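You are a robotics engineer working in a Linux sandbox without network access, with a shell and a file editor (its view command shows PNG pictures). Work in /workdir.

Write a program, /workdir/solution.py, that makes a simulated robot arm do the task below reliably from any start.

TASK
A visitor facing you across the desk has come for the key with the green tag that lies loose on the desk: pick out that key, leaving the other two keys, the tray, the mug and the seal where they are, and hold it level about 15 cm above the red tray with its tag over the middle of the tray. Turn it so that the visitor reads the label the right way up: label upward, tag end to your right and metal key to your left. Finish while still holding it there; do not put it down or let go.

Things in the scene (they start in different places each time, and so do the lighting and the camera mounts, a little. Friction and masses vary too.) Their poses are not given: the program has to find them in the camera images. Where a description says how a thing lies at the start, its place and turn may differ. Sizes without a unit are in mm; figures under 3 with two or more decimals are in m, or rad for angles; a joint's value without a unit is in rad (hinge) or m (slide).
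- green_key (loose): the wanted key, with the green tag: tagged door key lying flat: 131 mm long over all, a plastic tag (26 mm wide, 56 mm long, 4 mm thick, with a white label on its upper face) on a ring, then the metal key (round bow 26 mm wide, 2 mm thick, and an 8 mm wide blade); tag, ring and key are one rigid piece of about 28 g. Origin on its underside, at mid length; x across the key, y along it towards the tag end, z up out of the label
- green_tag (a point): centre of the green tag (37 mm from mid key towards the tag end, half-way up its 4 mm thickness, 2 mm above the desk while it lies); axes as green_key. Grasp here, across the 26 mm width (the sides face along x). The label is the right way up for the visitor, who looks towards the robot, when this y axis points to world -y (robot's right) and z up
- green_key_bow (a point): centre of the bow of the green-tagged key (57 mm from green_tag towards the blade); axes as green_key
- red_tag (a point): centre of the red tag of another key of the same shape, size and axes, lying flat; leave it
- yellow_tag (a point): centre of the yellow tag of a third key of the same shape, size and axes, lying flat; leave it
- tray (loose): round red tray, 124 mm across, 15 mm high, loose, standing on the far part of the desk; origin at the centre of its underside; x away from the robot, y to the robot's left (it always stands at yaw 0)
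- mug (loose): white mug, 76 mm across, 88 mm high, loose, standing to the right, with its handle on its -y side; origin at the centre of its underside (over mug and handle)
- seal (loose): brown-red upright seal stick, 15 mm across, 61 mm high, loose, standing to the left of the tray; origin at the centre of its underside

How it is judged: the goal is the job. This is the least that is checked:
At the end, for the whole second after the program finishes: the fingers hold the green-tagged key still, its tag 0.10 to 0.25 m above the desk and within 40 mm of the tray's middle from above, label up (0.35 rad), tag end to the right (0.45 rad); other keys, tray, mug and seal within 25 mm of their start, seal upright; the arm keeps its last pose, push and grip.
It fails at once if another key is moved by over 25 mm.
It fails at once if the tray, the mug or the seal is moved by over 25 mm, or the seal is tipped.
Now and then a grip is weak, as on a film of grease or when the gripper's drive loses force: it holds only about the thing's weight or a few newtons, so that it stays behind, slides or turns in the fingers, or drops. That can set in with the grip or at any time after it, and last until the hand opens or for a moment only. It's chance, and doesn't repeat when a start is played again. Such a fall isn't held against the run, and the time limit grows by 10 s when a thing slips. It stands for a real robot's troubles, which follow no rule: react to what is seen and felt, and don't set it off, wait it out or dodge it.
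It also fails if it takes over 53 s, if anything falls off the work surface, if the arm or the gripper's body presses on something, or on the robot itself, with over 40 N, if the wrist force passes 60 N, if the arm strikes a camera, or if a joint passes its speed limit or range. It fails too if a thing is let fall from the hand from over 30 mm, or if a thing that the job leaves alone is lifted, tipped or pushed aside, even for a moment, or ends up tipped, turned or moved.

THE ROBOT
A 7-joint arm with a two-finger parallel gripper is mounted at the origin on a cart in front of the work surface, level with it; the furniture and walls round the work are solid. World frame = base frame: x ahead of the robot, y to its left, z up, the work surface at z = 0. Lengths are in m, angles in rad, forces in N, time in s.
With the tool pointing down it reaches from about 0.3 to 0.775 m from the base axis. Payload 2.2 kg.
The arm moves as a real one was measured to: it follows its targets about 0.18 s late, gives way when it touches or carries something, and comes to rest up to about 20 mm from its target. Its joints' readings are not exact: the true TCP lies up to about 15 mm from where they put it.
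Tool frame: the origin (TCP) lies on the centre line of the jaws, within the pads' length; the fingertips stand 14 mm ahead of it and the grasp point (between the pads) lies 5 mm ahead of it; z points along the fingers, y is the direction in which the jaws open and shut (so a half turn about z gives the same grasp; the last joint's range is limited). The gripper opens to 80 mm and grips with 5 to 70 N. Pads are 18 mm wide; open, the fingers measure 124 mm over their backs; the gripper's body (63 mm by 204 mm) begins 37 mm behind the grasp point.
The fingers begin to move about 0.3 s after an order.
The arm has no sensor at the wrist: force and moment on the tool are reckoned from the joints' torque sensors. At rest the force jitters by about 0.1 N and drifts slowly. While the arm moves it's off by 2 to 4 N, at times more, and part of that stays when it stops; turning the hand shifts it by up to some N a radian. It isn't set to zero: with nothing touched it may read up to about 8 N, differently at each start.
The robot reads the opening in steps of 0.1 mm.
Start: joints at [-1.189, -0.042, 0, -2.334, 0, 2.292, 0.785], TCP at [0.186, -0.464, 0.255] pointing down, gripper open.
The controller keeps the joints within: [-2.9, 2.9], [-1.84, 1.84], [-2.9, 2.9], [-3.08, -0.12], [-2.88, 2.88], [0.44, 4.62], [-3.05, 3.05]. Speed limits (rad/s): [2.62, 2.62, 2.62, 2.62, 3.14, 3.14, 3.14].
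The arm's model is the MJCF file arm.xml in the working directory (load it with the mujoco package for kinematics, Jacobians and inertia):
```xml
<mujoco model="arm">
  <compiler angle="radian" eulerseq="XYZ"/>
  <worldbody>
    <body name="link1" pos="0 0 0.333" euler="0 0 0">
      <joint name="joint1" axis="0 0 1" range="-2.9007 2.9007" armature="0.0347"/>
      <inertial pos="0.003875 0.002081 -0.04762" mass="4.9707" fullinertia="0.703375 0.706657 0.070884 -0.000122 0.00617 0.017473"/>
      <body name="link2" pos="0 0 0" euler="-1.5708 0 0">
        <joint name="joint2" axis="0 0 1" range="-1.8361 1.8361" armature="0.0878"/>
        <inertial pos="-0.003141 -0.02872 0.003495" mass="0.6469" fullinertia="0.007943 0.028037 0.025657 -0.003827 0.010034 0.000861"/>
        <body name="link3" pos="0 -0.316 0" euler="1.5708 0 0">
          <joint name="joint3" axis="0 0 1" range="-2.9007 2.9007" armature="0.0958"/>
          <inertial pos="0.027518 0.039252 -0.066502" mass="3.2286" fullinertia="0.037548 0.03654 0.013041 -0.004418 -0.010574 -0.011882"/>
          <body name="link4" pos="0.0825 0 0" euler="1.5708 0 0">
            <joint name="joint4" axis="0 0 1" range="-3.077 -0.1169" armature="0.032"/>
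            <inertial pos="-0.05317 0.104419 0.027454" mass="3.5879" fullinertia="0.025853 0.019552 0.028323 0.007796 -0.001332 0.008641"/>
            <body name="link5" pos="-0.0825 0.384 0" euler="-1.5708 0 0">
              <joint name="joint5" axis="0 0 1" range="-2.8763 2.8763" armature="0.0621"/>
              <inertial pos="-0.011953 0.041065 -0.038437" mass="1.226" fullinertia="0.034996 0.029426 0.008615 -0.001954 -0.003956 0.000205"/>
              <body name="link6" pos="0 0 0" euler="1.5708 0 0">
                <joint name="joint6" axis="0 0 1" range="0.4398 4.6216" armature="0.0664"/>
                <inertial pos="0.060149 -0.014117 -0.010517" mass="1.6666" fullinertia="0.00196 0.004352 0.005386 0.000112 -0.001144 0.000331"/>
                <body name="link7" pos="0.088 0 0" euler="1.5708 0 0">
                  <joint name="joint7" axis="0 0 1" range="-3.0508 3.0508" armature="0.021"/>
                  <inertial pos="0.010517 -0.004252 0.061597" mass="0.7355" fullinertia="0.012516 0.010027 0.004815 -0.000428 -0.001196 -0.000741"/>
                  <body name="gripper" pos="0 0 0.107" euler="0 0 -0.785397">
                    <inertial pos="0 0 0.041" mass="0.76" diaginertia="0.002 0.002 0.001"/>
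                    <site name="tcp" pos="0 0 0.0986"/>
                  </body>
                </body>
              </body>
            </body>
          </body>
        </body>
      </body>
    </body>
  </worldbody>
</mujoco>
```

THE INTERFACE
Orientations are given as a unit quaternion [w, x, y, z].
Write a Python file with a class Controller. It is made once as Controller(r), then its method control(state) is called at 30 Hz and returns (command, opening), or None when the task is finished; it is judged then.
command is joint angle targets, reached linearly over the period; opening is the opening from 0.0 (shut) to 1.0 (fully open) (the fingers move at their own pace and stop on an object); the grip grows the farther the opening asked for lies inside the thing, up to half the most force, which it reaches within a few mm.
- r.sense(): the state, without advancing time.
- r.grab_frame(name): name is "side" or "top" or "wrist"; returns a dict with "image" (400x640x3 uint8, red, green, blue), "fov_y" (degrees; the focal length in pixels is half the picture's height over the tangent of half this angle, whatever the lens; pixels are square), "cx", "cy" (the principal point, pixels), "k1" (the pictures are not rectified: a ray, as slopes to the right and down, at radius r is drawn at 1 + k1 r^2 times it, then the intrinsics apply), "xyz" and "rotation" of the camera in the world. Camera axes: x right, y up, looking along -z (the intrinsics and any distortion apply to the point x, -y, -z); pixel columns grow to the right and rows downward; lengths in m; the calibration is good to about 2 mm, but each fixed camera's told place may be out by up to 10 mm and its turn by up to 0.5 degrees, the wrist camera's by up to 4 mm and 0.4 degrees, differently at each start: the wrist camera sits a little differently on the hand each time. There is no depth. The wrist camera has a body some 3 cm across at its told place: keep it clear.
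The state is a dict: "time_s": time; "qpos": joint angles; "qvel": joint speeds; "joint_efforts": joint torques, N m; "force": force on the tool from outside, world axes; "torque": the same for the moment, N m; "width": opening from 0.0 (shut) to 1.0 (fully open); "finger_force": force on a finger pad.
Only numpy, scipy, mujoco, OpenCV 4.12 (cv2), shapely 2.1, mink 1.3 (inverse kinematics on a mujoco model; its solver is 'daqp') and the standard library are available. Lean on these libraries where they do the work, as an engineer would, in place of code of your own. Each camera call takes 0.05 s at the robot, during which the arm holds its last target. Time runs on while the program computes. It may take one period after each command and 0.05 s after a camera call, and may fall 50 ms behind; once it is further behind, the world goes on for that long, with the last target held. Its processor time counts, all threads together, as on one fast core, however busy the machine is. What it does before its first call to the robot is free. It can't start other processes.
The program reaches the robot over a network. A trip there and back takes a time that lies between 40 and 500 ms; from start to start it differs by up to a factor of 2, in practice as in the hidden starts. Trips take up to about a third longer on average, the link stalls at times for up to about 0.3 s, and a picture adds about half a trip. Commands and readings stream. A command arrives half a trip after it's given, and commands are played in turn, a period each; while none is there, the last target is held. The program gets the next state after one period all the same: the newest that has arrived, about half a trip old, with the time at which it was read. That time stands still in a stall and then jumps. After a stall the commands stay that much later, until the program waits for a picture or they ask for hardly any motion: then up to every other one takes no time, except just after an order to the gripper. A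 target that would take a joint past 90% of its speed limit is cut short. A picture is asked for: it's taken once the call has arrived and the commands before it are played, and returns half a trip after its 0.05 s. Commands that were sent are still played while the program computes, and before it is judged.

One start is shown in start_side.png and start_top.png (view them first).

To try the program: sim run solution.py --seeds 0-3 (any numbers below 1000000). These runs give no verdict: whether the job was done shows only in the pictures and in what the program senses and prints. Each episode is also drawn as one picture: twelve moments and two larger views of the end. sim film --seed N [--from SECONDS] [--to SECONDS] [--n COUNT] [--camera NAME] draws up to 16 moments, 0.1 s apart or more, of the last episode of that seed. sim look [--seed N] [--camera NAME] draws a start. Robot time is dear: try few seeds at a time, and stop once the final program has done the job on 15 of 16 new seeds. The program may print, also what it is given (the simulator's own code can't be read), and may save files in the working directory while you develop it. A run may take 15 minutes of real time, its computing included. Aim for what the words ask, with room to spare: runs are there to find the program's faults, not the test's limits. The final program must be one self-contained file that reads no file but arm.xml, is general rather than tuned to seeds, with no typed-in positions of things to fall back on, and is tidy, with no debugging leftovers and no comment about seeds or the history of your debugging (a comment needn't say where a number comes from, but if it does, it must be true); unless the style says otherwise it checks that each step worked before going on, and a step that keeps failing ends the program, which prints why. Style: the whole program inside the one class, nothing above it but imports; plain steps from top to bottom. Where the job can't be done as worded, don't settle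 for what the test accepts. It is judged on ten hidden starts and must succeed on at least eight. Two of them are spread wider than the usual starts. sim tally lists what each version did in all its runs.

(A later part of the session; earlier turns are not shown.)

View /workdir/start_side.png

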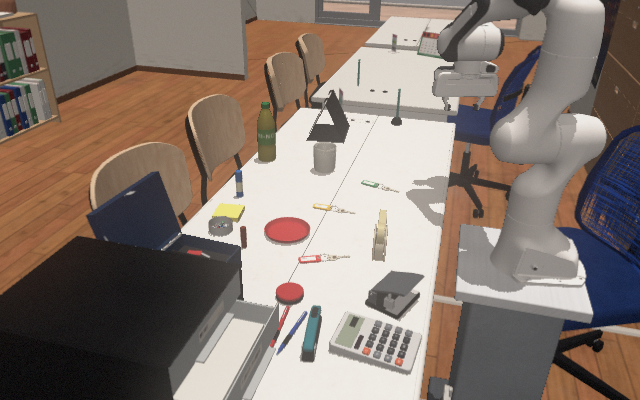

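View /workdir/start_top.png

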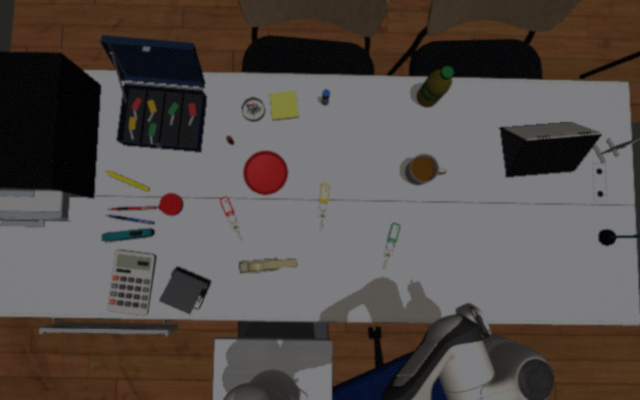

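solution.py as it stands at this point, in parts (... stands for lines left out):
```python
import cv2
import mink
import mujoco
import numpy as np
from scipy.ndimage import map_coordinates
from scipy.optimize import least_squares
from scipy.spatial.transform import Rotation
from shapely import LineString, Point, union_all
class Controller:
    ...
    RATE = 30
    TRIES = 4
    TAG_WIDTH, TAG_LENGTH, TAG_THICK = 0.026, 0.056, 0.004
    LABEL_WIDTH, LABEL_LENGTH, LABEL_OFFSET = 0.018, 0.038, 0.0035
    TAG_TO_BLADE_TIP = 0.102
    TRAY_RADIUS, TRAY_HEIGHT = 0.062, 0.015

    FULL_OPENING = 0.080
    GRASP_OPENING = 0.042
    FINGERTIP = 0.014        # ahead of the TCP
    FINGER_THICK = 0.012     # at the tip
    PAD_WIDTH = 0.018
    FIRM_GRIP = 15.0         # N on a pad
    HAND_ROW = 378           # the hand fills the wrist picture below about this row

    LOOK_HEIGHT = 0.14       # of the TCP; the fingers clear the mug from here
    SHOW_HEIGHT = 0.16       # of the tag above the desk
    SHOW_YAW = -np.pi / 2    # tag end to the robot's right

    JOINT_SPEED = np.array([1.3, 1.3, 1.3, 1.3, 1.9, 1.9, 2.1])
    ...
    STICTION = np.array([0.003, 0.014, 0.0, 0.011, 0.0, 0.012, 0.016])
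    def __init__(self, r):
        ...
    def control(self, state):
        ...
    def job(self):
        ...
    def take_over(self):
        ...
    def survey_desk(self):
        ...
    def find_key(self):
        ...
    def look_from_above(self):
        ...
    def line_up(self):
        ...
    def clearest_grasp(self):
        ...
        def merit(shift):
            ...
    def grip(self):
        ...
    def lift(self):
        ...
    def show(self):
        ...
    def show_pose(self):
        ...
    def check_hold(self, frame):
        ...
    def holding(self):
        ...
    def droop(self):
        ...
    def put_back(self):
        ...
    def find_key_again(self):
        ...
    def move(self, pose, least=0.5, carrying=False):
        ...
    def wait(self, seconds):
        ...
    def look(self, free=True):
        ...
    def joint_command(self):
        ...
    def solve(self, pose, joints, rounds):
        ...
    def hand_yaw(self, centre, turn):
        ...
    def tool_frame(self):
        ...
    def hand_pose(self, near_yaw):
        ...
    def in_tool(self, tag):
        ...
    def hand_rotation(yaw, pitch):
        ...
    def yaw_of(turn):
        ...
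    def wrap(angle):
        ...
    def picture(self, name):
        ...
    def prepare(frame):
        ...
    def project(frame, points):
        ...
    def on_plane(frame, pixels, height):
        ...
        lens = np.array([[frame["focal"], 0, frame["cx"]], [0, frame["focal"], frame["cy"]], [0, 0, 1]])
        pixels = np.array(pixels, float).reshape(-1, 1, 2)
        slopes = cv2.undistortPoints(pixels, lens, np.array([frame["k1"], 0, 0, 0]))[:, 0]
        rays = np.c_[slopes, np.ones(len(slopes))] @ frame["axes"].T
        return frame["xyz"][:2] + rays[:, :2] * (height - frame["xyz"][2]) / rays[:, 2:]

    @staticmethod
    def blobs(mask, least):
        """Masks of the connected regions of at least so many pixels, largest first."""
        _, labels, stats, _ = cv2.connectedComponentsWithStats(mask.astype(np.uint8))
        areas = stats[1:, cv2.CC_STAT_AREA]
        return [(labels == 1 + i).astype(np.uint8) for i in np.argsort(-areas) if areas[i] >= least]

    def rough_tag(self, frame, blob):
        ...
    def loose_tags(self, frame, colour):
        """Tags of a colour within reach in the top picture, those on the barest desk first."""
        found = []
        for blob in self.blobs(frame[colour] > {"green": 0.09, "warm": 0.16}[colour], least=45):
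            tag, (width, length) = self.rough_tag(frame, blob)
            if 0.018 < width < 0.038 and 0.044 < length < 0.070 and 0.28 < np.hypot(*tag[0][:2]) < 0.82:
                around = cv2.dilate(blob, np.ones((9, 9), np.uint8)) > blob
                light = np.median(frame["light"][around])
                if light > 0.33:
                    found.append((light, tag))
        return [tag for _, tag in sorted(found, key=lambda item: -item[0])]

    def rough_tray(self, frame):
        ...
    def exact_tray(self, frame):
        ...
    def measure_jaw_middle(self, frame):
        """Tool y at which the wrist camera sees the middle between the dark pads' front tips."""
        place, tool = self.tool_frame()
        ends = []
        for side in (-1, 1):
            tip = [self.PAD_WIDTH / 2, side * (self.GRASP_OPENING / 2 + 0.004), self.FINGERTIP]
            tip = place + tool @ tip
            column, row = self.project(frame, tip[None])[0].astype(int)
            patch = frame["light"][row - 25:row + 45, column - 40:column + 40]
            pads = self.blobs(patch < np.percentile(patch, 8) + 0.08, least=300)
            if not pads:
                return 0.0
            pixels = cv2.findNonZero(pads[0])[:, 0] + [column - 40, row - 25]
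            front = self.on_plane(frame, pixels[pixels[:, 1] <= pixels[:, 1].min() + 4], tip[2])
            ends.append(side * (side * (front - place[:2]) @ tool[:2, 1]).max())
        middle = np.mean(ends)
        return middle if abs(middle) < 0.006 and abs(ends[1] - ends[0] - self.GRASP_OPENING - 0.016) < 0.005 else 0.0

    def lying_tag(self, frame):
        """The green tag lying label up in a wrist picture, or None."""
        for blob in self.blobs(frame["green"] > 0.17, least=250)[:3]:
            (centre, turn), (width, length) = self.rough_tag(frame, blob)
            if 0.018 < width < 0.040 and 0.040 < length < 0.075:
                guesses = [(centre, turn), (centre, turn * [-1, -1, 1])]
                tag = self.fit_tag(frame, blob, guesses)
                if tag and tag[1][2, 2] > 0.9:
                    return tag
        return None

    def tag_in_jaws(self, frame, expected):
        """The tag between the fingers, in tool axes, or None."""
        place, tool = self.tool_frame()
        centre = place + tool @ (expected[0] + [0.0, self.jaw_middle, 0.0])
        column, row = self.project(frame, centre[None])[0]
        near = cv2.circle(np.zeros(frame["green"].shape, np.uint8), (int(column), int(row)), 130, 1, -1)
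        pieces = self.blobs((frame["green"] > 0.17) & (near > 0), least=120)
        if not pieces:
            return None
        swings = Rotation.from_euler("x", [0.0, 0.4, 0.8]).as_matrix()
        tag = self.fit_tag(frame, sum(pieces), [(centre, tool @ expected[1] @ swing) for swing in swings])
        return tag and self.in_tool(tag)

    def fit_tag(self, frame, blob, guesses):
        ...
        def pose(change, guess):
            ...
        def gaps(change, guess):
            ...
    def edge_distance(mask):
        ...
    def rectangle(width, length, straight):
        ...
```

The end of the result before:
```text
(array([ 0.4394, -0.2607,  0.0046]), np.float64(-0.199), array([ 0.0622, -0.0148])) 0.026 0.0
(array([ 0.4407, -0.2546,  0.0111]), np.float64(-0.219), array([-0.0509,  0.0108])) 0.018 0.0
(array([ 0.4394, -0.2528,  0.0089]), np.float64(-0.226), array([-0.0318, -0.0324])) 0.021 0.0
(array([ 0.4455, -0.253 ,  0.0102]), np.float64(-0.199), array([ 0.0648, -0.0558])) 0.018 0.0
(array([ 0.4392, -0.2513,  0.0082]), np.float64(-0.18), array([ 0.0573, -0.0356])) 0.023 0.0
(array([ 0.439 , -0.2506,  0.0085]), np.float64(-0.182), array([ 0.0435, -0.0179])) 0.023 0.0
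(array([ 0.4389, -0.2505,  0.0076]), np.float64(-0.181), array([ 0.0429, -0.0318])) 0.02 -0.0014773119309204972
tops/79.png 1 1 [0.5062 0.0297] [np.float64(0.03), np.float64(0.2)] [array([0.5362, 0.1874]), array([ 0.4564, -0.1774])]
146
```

```bash
cd /workdir; cat > off2.py <<'E'
import pickle,numpy as np,cv2,glob,time
import solution; from solution import Controller
np.set_printoptions(precision=4,suppress=True,linewidth=170)
log,fr=pickle.load(open('data/probe.pkl','rb')); c=Controller(None); c.desk=0.005
out=[];pp=[]
for n,f,st in fr[3:8]:
    f=c.prepare(dict(f)); c.state=st; ce,tu=c.lying_tag(f)
    y,x=np.mgrid[.035:-.035:-.0001,-.0175:.0175:.0001]
    uv=c.project(f,ce+np.c_[x.ravel(),y.ravel(),0*x.ravel()]@tu.T).reshape(*x.shape,2).astype('f4')
    a=cv2.remap(f['image'][...,::-1].copy(),uv,None,cv2.INTER_LINEAR)
    cv2.rectangle(a,(45,70),(305,630),(0,0,255)); cv2.rectangle(a,(85,125),(265,505),(0,0,255)); out.append(a)
    g=cv2.remap(f['green'],uv,None,cv2.INTER_LINEAR); print(np.percentile(g[g>.17],[20,50,80]), np.where(np.diff(g[300]>.17))[0]/10-17.5, 35-np.where(np.diff(g[:,110]>.17))[0]/10)
    place,tool=c.tool_frame()
    for side in(-1,1):
        tip=place+tool@[.009,side*(st['width']*.04+.004),.014]; col,row=c.project(f,tip[None])[0].astype(int)
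        p=f['light'][row-25:row+45,col-40:col+40]; th=np.percentile(p,8)+.08; b=c.blobs(p<th,300)[0]
        px=cv2.findNonZero(b)[:,0]+[col-40,row-25]; fro=c.on_plane(f,px[px[:,1]<=px[:,1].min()+4],tip[2]); yy=(fro-place[:2])@tool[:2,1]
        print('   ',side,np.percentile(p,[8,30,50]),yy.min()-side*st['width']*.04,yy.max()-side*st['width']*.04,((fro-place[:2])@tool[:2,0]).max())
        pp.append(np.hstack([p*400,b*255]).clip(0,255).astype('u1'))
cv2.imwrite('m.png',np.vstack([np.hstack(out),cv2.copyMakeBorder(cv2.cvtColor(np.hstack(pp),8),0,0,0,np.hstack(out).shape[1]-1600,0),np.clip(cv2.resize(cv2.imread('tops/79.png')[130:230,150:500],(np.hstack(out).shape[1],500))*1.6,0,255).astype('u1')]))
E
python off2.py
```

View /workdir/m.png

```text
[0.2104 0.2547 0.278 ] [-14.5 -10.2   8.9  12.1] [ 27.9  23.5 -15.7 -27.7]
    -1 [0.1135 0.4327 0.4416] -0.014815670596593167 -0.004280341950878702 0.0033738363618994356
    1 [0.2733 0.4985 0.9737] -0.00112683412198724 0.012919542482255797 0.003197218390109365
[0.2127 0.2415 0.2901] [-13.8  -9.2   8.9  12.7] [ 28.   22.9 -16.  -27.7]
    -1 [0.1186 0.5693 0.576 ] -0.01489542945811366 -0.004342609532492832 0.0032344722875657633
    1 [0.282  0.5021 0.9749] -0.001225577085732489 0.012882485531692016 0.003108666789224487
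[0.264  0.2939 0.3046] [-12.8  -8.9   8.9  13.2] [ 27.7  23.1 -15.6 -27.8]
    -1 [0.1359 0.5665 0.5735] -0.013105649931570248 -0.0037405252428957016 0.0031247234874052093
    1 [0.1867 0.4639 0.5705] -0.001973397808436094 0.010791324887201907 0.003323989195797425
[0.3523 0.4115 0.4321] [-13.   -8.9   8.9  15.1] [ 27.7  22.8 -15.4 -27.9]
    -1 [0.1444 0.5644 0.5724] -0.012113998752604355 -0.002745292147481827 0.0029667851194997382
    1 [0.1916 0.4743 0.5745] -0.0022484146933708336 0.009620110956354434 0.0030599423523870986
[0.3907 0.432  0.4402] [-13.   -9.    8.7  15.7] [ 27.8  22.9 -15.3 -27.9]
    -1 [0.1411 0.5634 0.5727] -0.012181524641510608 -0.002812159042653981 0.0029377405733119724
    1 [0.1912 0.4759 0.58  ] -0.0024321672198867016 0.009690638130487716 0.0030247799466341942
```

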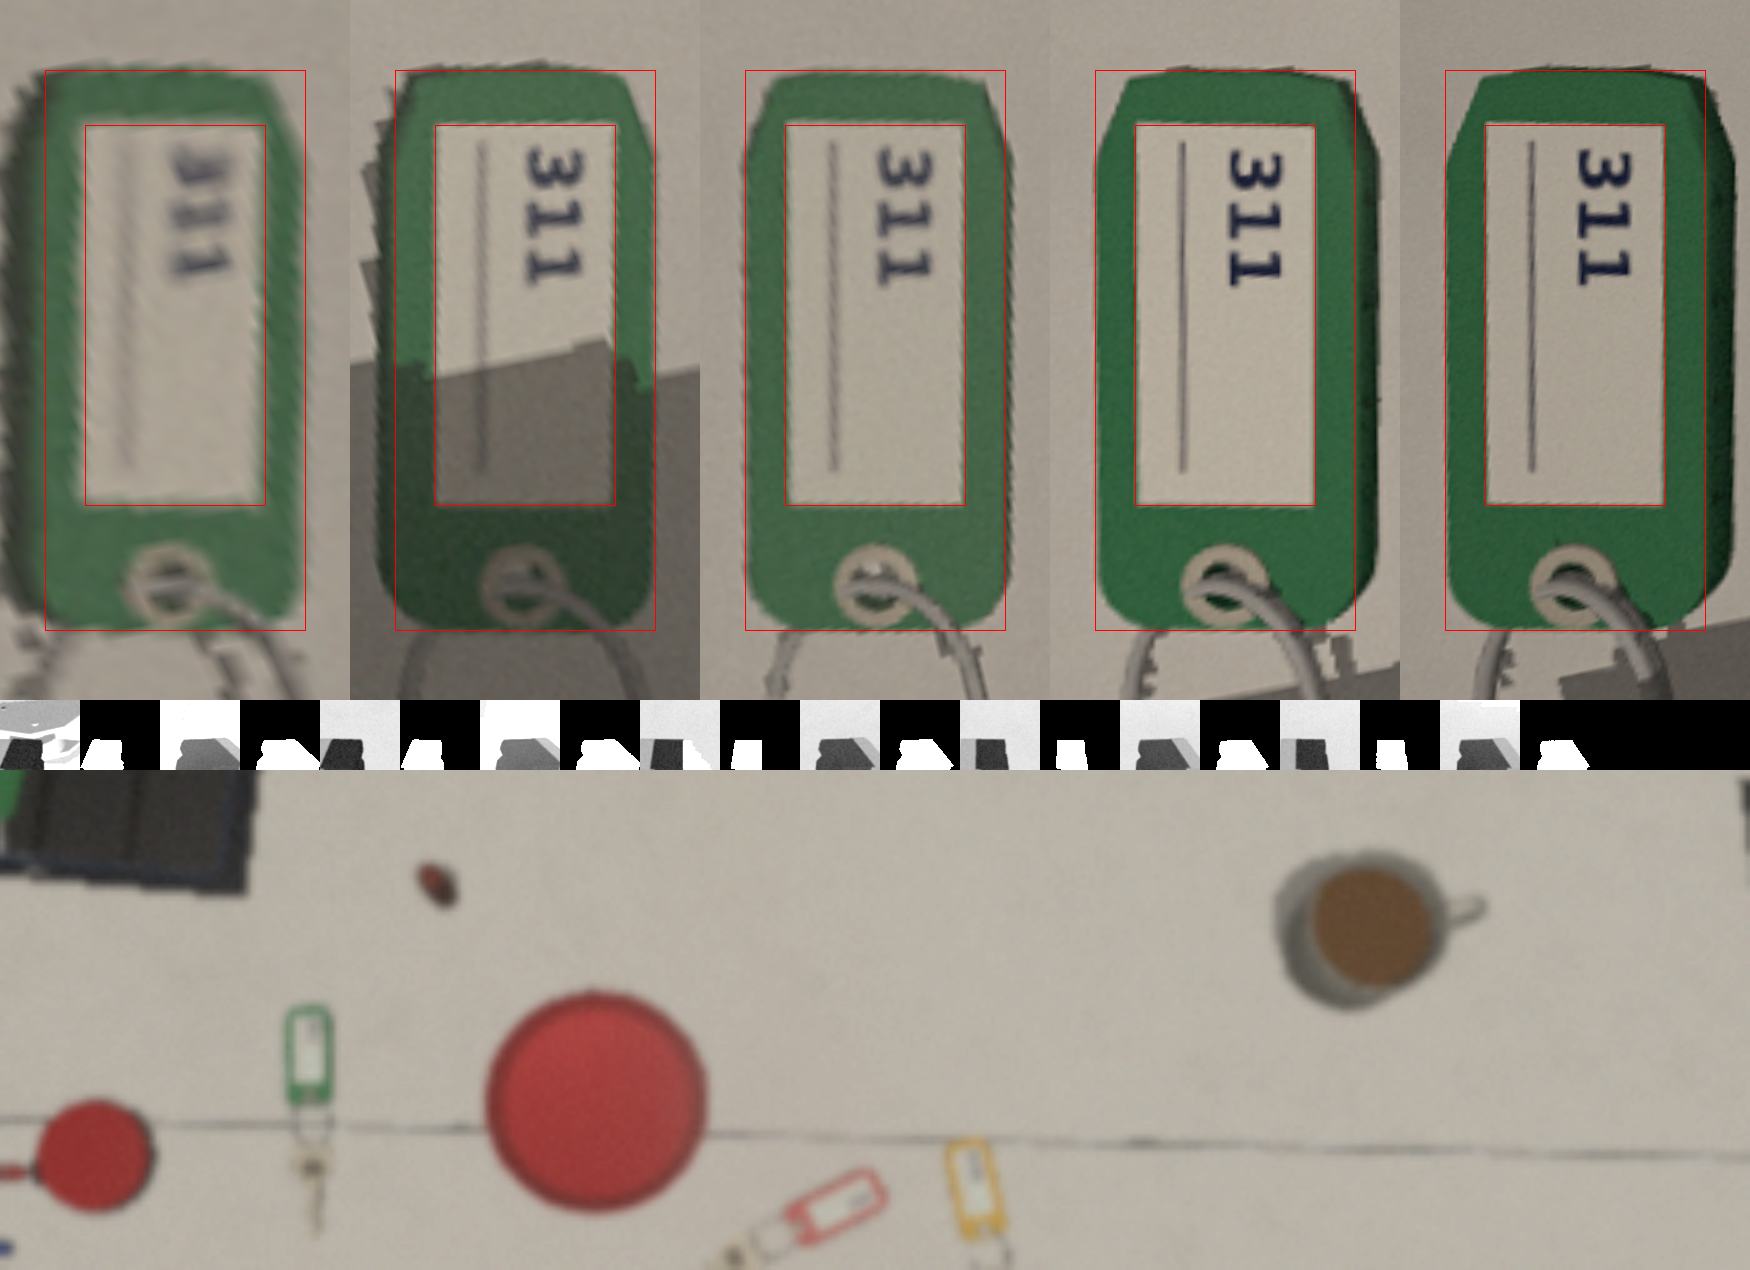

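```bash
cd /workdir; python - <<'E'
s=open('solution.py').read()
s=s.replace('''        for blob in self.blobs(frame[colour] > {"green": 0.09, "warm": 0.16}[colour], least=45):
            tag, (width, length) = self.rough_tag(frame, blob)
            if 0.018 < width < 0.038 and 0.044 < length < 0.070 and 0.28 < np.hypot(*tag[0][:2]) < 0.82:
                around = cv2.dilate(blob, np.ones((9, 9), np.uint8)) > blob
                light = np.median(frame["light"][around])
                if light > 0.33:
                    found.append((light, tag))
''','''        for level in {"green": (0.09, 0.06, 0.14), "warm": (0.16, 0.11, 0.24)}[colour]:
            for blob in self.blobs(frame[colour] > level, least=45, most=400):
                tag, (width, length) = self.rough_tag(frame, blob)
                tag_sized = 0.018 < width < 0.038 and 0.046 < length < 0.070
                new = all(np.linalg.norm(tag[0] - other[0]) > 0.015 for _, other in found)
                if tag_sized and new and 0.28 < np.hypot(*tag[0][:2]) < 0.82:
                    around = cv2.dilate(blob, np.ones((9, 9), np.uint8)) > blob
                    light = np.median(frame["light"][around])
                    if light > 0.33:
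                        found.append((light, tag))
''')
s=s.replace('def blobs(mask, least):','def blobs(mask, least, most=np.inf):').replace('regions of at least so many pixels','regions with a pixel count in the given range').replace('if areas[i] >= least]','if least <= areas[i] <= most]')
s=s.replace('frame["green"] > 0.17','frame["green"] > self.GREEN').replace('''    HAND_ROW =''','''    GREEN = 0.12             # least greenness of the tag in a wrist picture
    HAND_ROW =''')
s=s.replace('''        middle = np.mean(ends)
        return middle if abs(middle) < 0.006 and abs(ends[1] - ends[0] - self.GRASP_OPENING - 0.016) < 0.005 else 0.0
''','''        middle, pad_thickness = np.mean(ends), (ends[1] - ends[0] - self.GRASP_OPENING) / 2
        return middle if abs(middle) < 0.006 and 0.005 < pad_thickness < 0.014 else 0.0
''')
open('solution.py','w').write(s)
E
python off.py
cat > devtail.py <<'E'

import pickle, os, time as _t
Base = Controller
class Controller(Base):
    def __init__(s, r):
        super().__init__(r); s.L=[]; s.F=[]; np.set_printoptions(precision=1,suppress=True,linewidth=170)
    def control(s, st):
        try: out = super().control(st)
        except Exception:
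            import traceback; print(traceback.format_exc()); out=None
        if out is None:
            n=len(os.listdir('data')); pickle.dump((s.L,s.F),open(f'data/r{n}.pkl','wb')); print('saved',n)
        else: s.L.append(dict(st,cmd=out[0],op=out[1],goal=s.goal.copy()))
        return out
    def picture(s,name):
        f=super().picture(name); s.F.append((name,{k:f[k] for k in('image','fov_y','cx','cy','k1','xyz','rotation')},s.state)); return f
    def look(s,free=True):
        g=s.goal.copy(); f=yield from super().look(free); print('%.1f look err'%s.state['time_s'],(s.hand_pose(g[3])-g)*1000,'w %.1f ff %.1f'%(s.state['width']*80,s.state['finger_force'])); return f
    def lying_tag(s,f):
        t=super().lying_tag(f); print('   lying',t and (t[0]*1000,s.in_tool(t)[0]*1000,round(float(s.yaw_of(t[1])),2))); return t
    def tag_in_jaws(s,f,e):
        t=super().tag_in_jaws(f,e); print('   jaws',t and (t[0]*1000,'droop %.3f roll %.3f yaw %.3f'%(np.arctan2(-t[1][2,1],-t[1][2,2]),t[1][2,0],t[1][1,1]))); return t
    def exact_tray(s,f):
        t=super().exact_tray(f); print('   tray',s.tray*1000,None if t is None else t*1000); return t
    def clearest_grasp(s):
        t=super().clearest_grasp(); print('   shift %.1f jaw %.1f desk %.1f q7 %.2f'%(t*1000,s.jaw_middle*1000,s.desk*1000,s.joints[6])); return t
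E
cat solution.py devtail.py > dev.py; sim run dev.py --seeds 4
```

```text
(array([ 0.4373, -0.2632,  0.0079]), np.float64(-0.169), array([ 0.0709, -0.0476])) 0.029 0.0
(array([ 0.4403, -0.2559,  0.0092]), np.float64(-0.202), array([-0.0439,  0.0033])) 0.021 -0.0009480640571686849
(array([ 0.4397, -0.2523,  0.0101]), np.float64(-0.219), array([-0.0373, -0.0114])) 0.021 -0.001006471963210822
(array([ 0.4457, -0.253 ,  0.0105]), np.float64(-0.198), array([ 0.1131, -0.0993])) 0.023 -0.0011571625221841707
(array([ 0.4391, -0.2513,  0.0082]), np.float64(-0.177), array([ 0.0584, -0.0372])) 0.021 -0.0012469438981249602
(array([ 0.439 , -0.2505,  0.0084]), np.float64(-0.179), array([ 0.0433, -0.0222])) 0.026 -0.001245443255511446
(array([ 0.439 , -0.2508,  0.0081]), np.float64(-0.183), array([ 0.0514, -0.0298])) 0.023 -0.0014773119309204972
tops/10.png 2 2 [ 0.6013 -0.0297] [np.float64(-0.38), np.float64(-1.7), np.float64(-0.6), np.float64(-0.62)] [array([ 0.4513, -0.1664]), array([0.3332, 0.4085]), array([ 0.4692, -0.246 ]), array([0.5344, 0.0728])]
tops/13.png 2 2 [ 0.6781 -0.1391] [np.float64(-1.23), np.float64(-1.77), np.float64(-0.61), np.float64(0.19)] [array([ 0.5832, -0.1931]), array([0.3462, 0.3912]), array([ 0.528 , -0.2743]), array([0.5533, 0.1013])]
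tops/20.png 2 3 [ 0.5653 -0.1023] [np.float64(0.26), np.float64(-1.64), np.float64(-0.33), np.float64(-0.49), np.float64(2.95)] [array([ 0.4865, -0.2794]), array([0.3305, 0.4065]), array([0.6203, 0.0172]), array([0.4654, 0.0611]), array([ 0.633 , -0.4454])]
tops/24.png 2 2 [0.6112 0.012 ] [np.float64(-0.45), np.float64(-1.85), np.float64(-0.54), np.float64(-0.15)] [array([ 0.5056, -0.1138]), array([0.3515, 0.3879]), array([ 0.5028, -0.2359]), array([0.5246, 0.0964])]
tops/26.png 2 2 [ 0.5345 -0.1005] [np.float64(-0.87), np.float64(-1.66), np.float64(-0.56), np.float64(0.06)] [array([ 0.4294, -0.2866]), array([0.3324, 0.3953]), array([0.4843, 0.0753]), array([0.6549, 0.0533])]
tops/31.png 1 3 [ 0.6104 -0.1548] [np.float64(-0.3), np.float64(0.38), np.float64(-0.21), np.float64(-1.75)] [array([ 0.5602, -0.0549]), array([0.5422, 0.1233]), array([ 0.4933, -0.2565]), array([0.3455, 0.4088])]
tops/40.png 2 2 [ 0.5893 -0.2064] [np.float64(-0.7), np.float64(-1.65), np.float64(-0.74), np.float64(-0.8)] [array([0.4912, 0.0641]), array([0.3436, 0.3878]), array([ 0.4759, -0.1181]), array([ 0.4681, -0.3119])]
tops/49.png 2 2 [ 0.6021 -0.0484] [np.float64(0.41), np.float64(-1.86), np.float64(-0.17), np.float64(-0.0)] [array([0.5039, 0.1887]), array([0.346 , 0.3901]), array([ 0.4658, -0.2724]), array([ 0.5245, -0.1377])]
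tops/52.png 2 2 [ 0.5937 -0.0336] [np.float64(-0.52), np.float64(-1.72), np.float64(-0.25), np.float64(-1.11)] [array([ 0.502, -0.292]), array([0.3324, 0.3988]), array([0.5185, 0.1275]), array([ 0.4761, -0.1121])]
tops/64.png 2 2 [ 0.5504 -0.2066] [np.float64(0.15), np.float64(-1.71), np.float64(-0.27), np.float64(-0.01)] [array([ 0.5171, -0.109 ]), array([0.3192, 0.3786]), array([ 0.4331, -0.278 ]), array([0.5134, 0.076 ])]
tops/67.png 1 3 [ 0.63   -0.0483] [np.float64(-0.75), np.float64(2.06), np.float64(-1.07), np.float64(-0.46)] [array([ 0.5439, -0.3512]), array([0.457 , 0.1014]), array([0.4921, 0.041 ]), array([ 0.4857, -0.1291])]
tops/68.png 2 2 [ 0.6292 -0.1281] [np.float64(0.03), np.float64(-1.73), np.float64(-0.18), np.float64(-0.13)] [array([0.5033, 0.1958]), array([0.3311, 0.4071]), array([ 0.4686, -0.2827]), array([ 0.4898, -0.0669])]
tops/86.png 2 2 [ 0.6128 -0.0863] [np.float64(-0.71), np.float64(-1.89), np.float64(-1.07), np.float64(-0.52)] [array([0.4459, 0.1097]), array([0.364 , 0.3955]), array([ 0.3439, -0.228 ]), array([ 0.4825, -0.2718])]
tops/96.png 2 2 [ 0.5849 -0.043 ] [np.float64(-0.14), np.float64(-1.71), np.float64(-0.65), np.float64(-0.57)] [array([0.5138, 0.0816]), array([0.3634, 0.406 ]), array([ 0.5582, -0.2308]), array([ 0.4594, -0.1246])]
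tops/113.png 2 2 [ 0.5664 -0.1808] [np.float64(-0.51), np.float64(-1.75), np.float64(-0.15), np.float64(-0.41)] [array([ 0.4667, -0.2635]), array([0.3656, 0.3995]), array([0.4845, 0.1117]), array([ 0.5364, -0.0544])]
tops/119.png 2 2 [ 0.5833 -0.0697] [np.float64(-1.05), np.float64(-1.55), np.float64(0.13), np.float64(-0.91)] [array([0.616 , 0.1657]), array([0.322 , 0.4064]), array([ 0.5243, -0.2361]), array([ 0.4846, -0.108 ])]
tops/137.png 1 3 [ 0.5422 -0.0581] [np.float64(-0.64), np.float64(-0.2), np.float64(0.5), np.float64(-0.3)] [array([ 0.3953, -0.2742]), array([0.5771, 0.0819]), array([0.4944, 0.0463]), array([ 0.2416, -0.2657])]
tops/146.png 2 2 [ 0.6249 -0.0318] [np.float64(0.02), np.float64(-1.67), np.float64(-0.61), np.float64(-0.67)] [array([ 0.3732, -0.2905]), array([0.3288, 0.3895]), array([0.4956, 0.039 ]), array([ 0.5093, -0.1258])]
146
seed 4: ran (18.17 s, 0.07 s of it while the program computed)
  peaks (forces smoothed over 0.04 s; joint_speed as a share of its limit): {'wrist_N': 14.56, 'joint_speed': 0.64}
  printed:
    3.0 look err [-1.7  5.6 -5.3  0.2 -3.9] w 42.0 ff 0.0
       lying (array([ 493.3, -186.7,    6.4]), array([ -5. ,  -1.3, 128.2]), -0.78)
       shift -14.0 jaw 0.7 desk 2.4 q7 -1.93
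    4.7 look err [-0.5 -1.8 -0.6 -5.6 -1.6] w 42.0 ff 0.0
       lying (array([ 492.9, -184.1,    6.4]), array([-11. ,   3.3,  41.3]), -0.79)
    6.0 look err [ -3.   -0.5  -1.8   3.  -12.1] w 42.0 ff 0.0
       lying (array([ 492.5, -183.8,    7.2]), array([-15.6,   2.6,  30.8]), -0.79)
    7.3 look err [ 1.3 -0.3  1.7  1.1  3.5] w 42.0 ff 0.0
       lying (array([ 492.5, -183.7,    7.2]), array([-12.7,  -0.8,  32.5]), -0.78)
    9.8 look err [-0.3  0.1  8.9 -4.9  4.4] w 42.0 ff 2.3
       jaws (array([-12.8,  -0.3,  11.7]), 'droop 0.058 roll -0.070 yaw -0.006')
    12.0 look err [ 3.  -0.1  0.3  2.5  5. ] w 24.4 ff 35.0
       jaws (array([-11.8,  -0.9,  13.2]), 'droop 0.119 roll -0.070 yaw -0.014')
    15.4 look err [-5.4  2.  -5.2  2.1 -8.4] w 24.4 ff 35.0
       jaws (array([-11.8,  -1.2,  13.9]), 'droop 0.118 roll -0.055 yaw -0.008')
       tray [635.2  97.8] [639.6 103. ]
    16.7 look err [ 0.1 -2.5  0.1 -1.6 -1.1] w 24.4 ff 35.0
       jaws (array([-11.8,  -1.1,  13.8]), 'droop 0.123 roll -0.065 yaw -0.011')
       tray [639.6 103. ] [639.5 102.8]
    Done: holding the green-tagged key over the tray.
    saved 1
seed 4 drawn, picture: /workdir/pics/film_2_4.png
1 run
```

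View /workdir/pics/film_2_4.png

```bash
cd /workdir; cat > show.py <<'E'
import pickle,sys,cv2,numpy as np
L,F=pickle.load(open(f'data/r{sys.argv[1]}.pkl','rb'))
im=[]
for n,f,st in F[int(sys.argv[2]):][:9]:
    a=f['image'][...,::-1].copy(); cv2.putText(a,'%.1f'%st['time_s'],(5,25),0,.8,(255,0,0),2); im.append(a)
while len(im)%3: im.append(0*im[0])
cv2.imwrite('m.png',np.vstack([np.hstack(im[i:i+3]) for i in range(0,len(im),3)]))
E
python show.py 1 0
```

View /workdir/m.png

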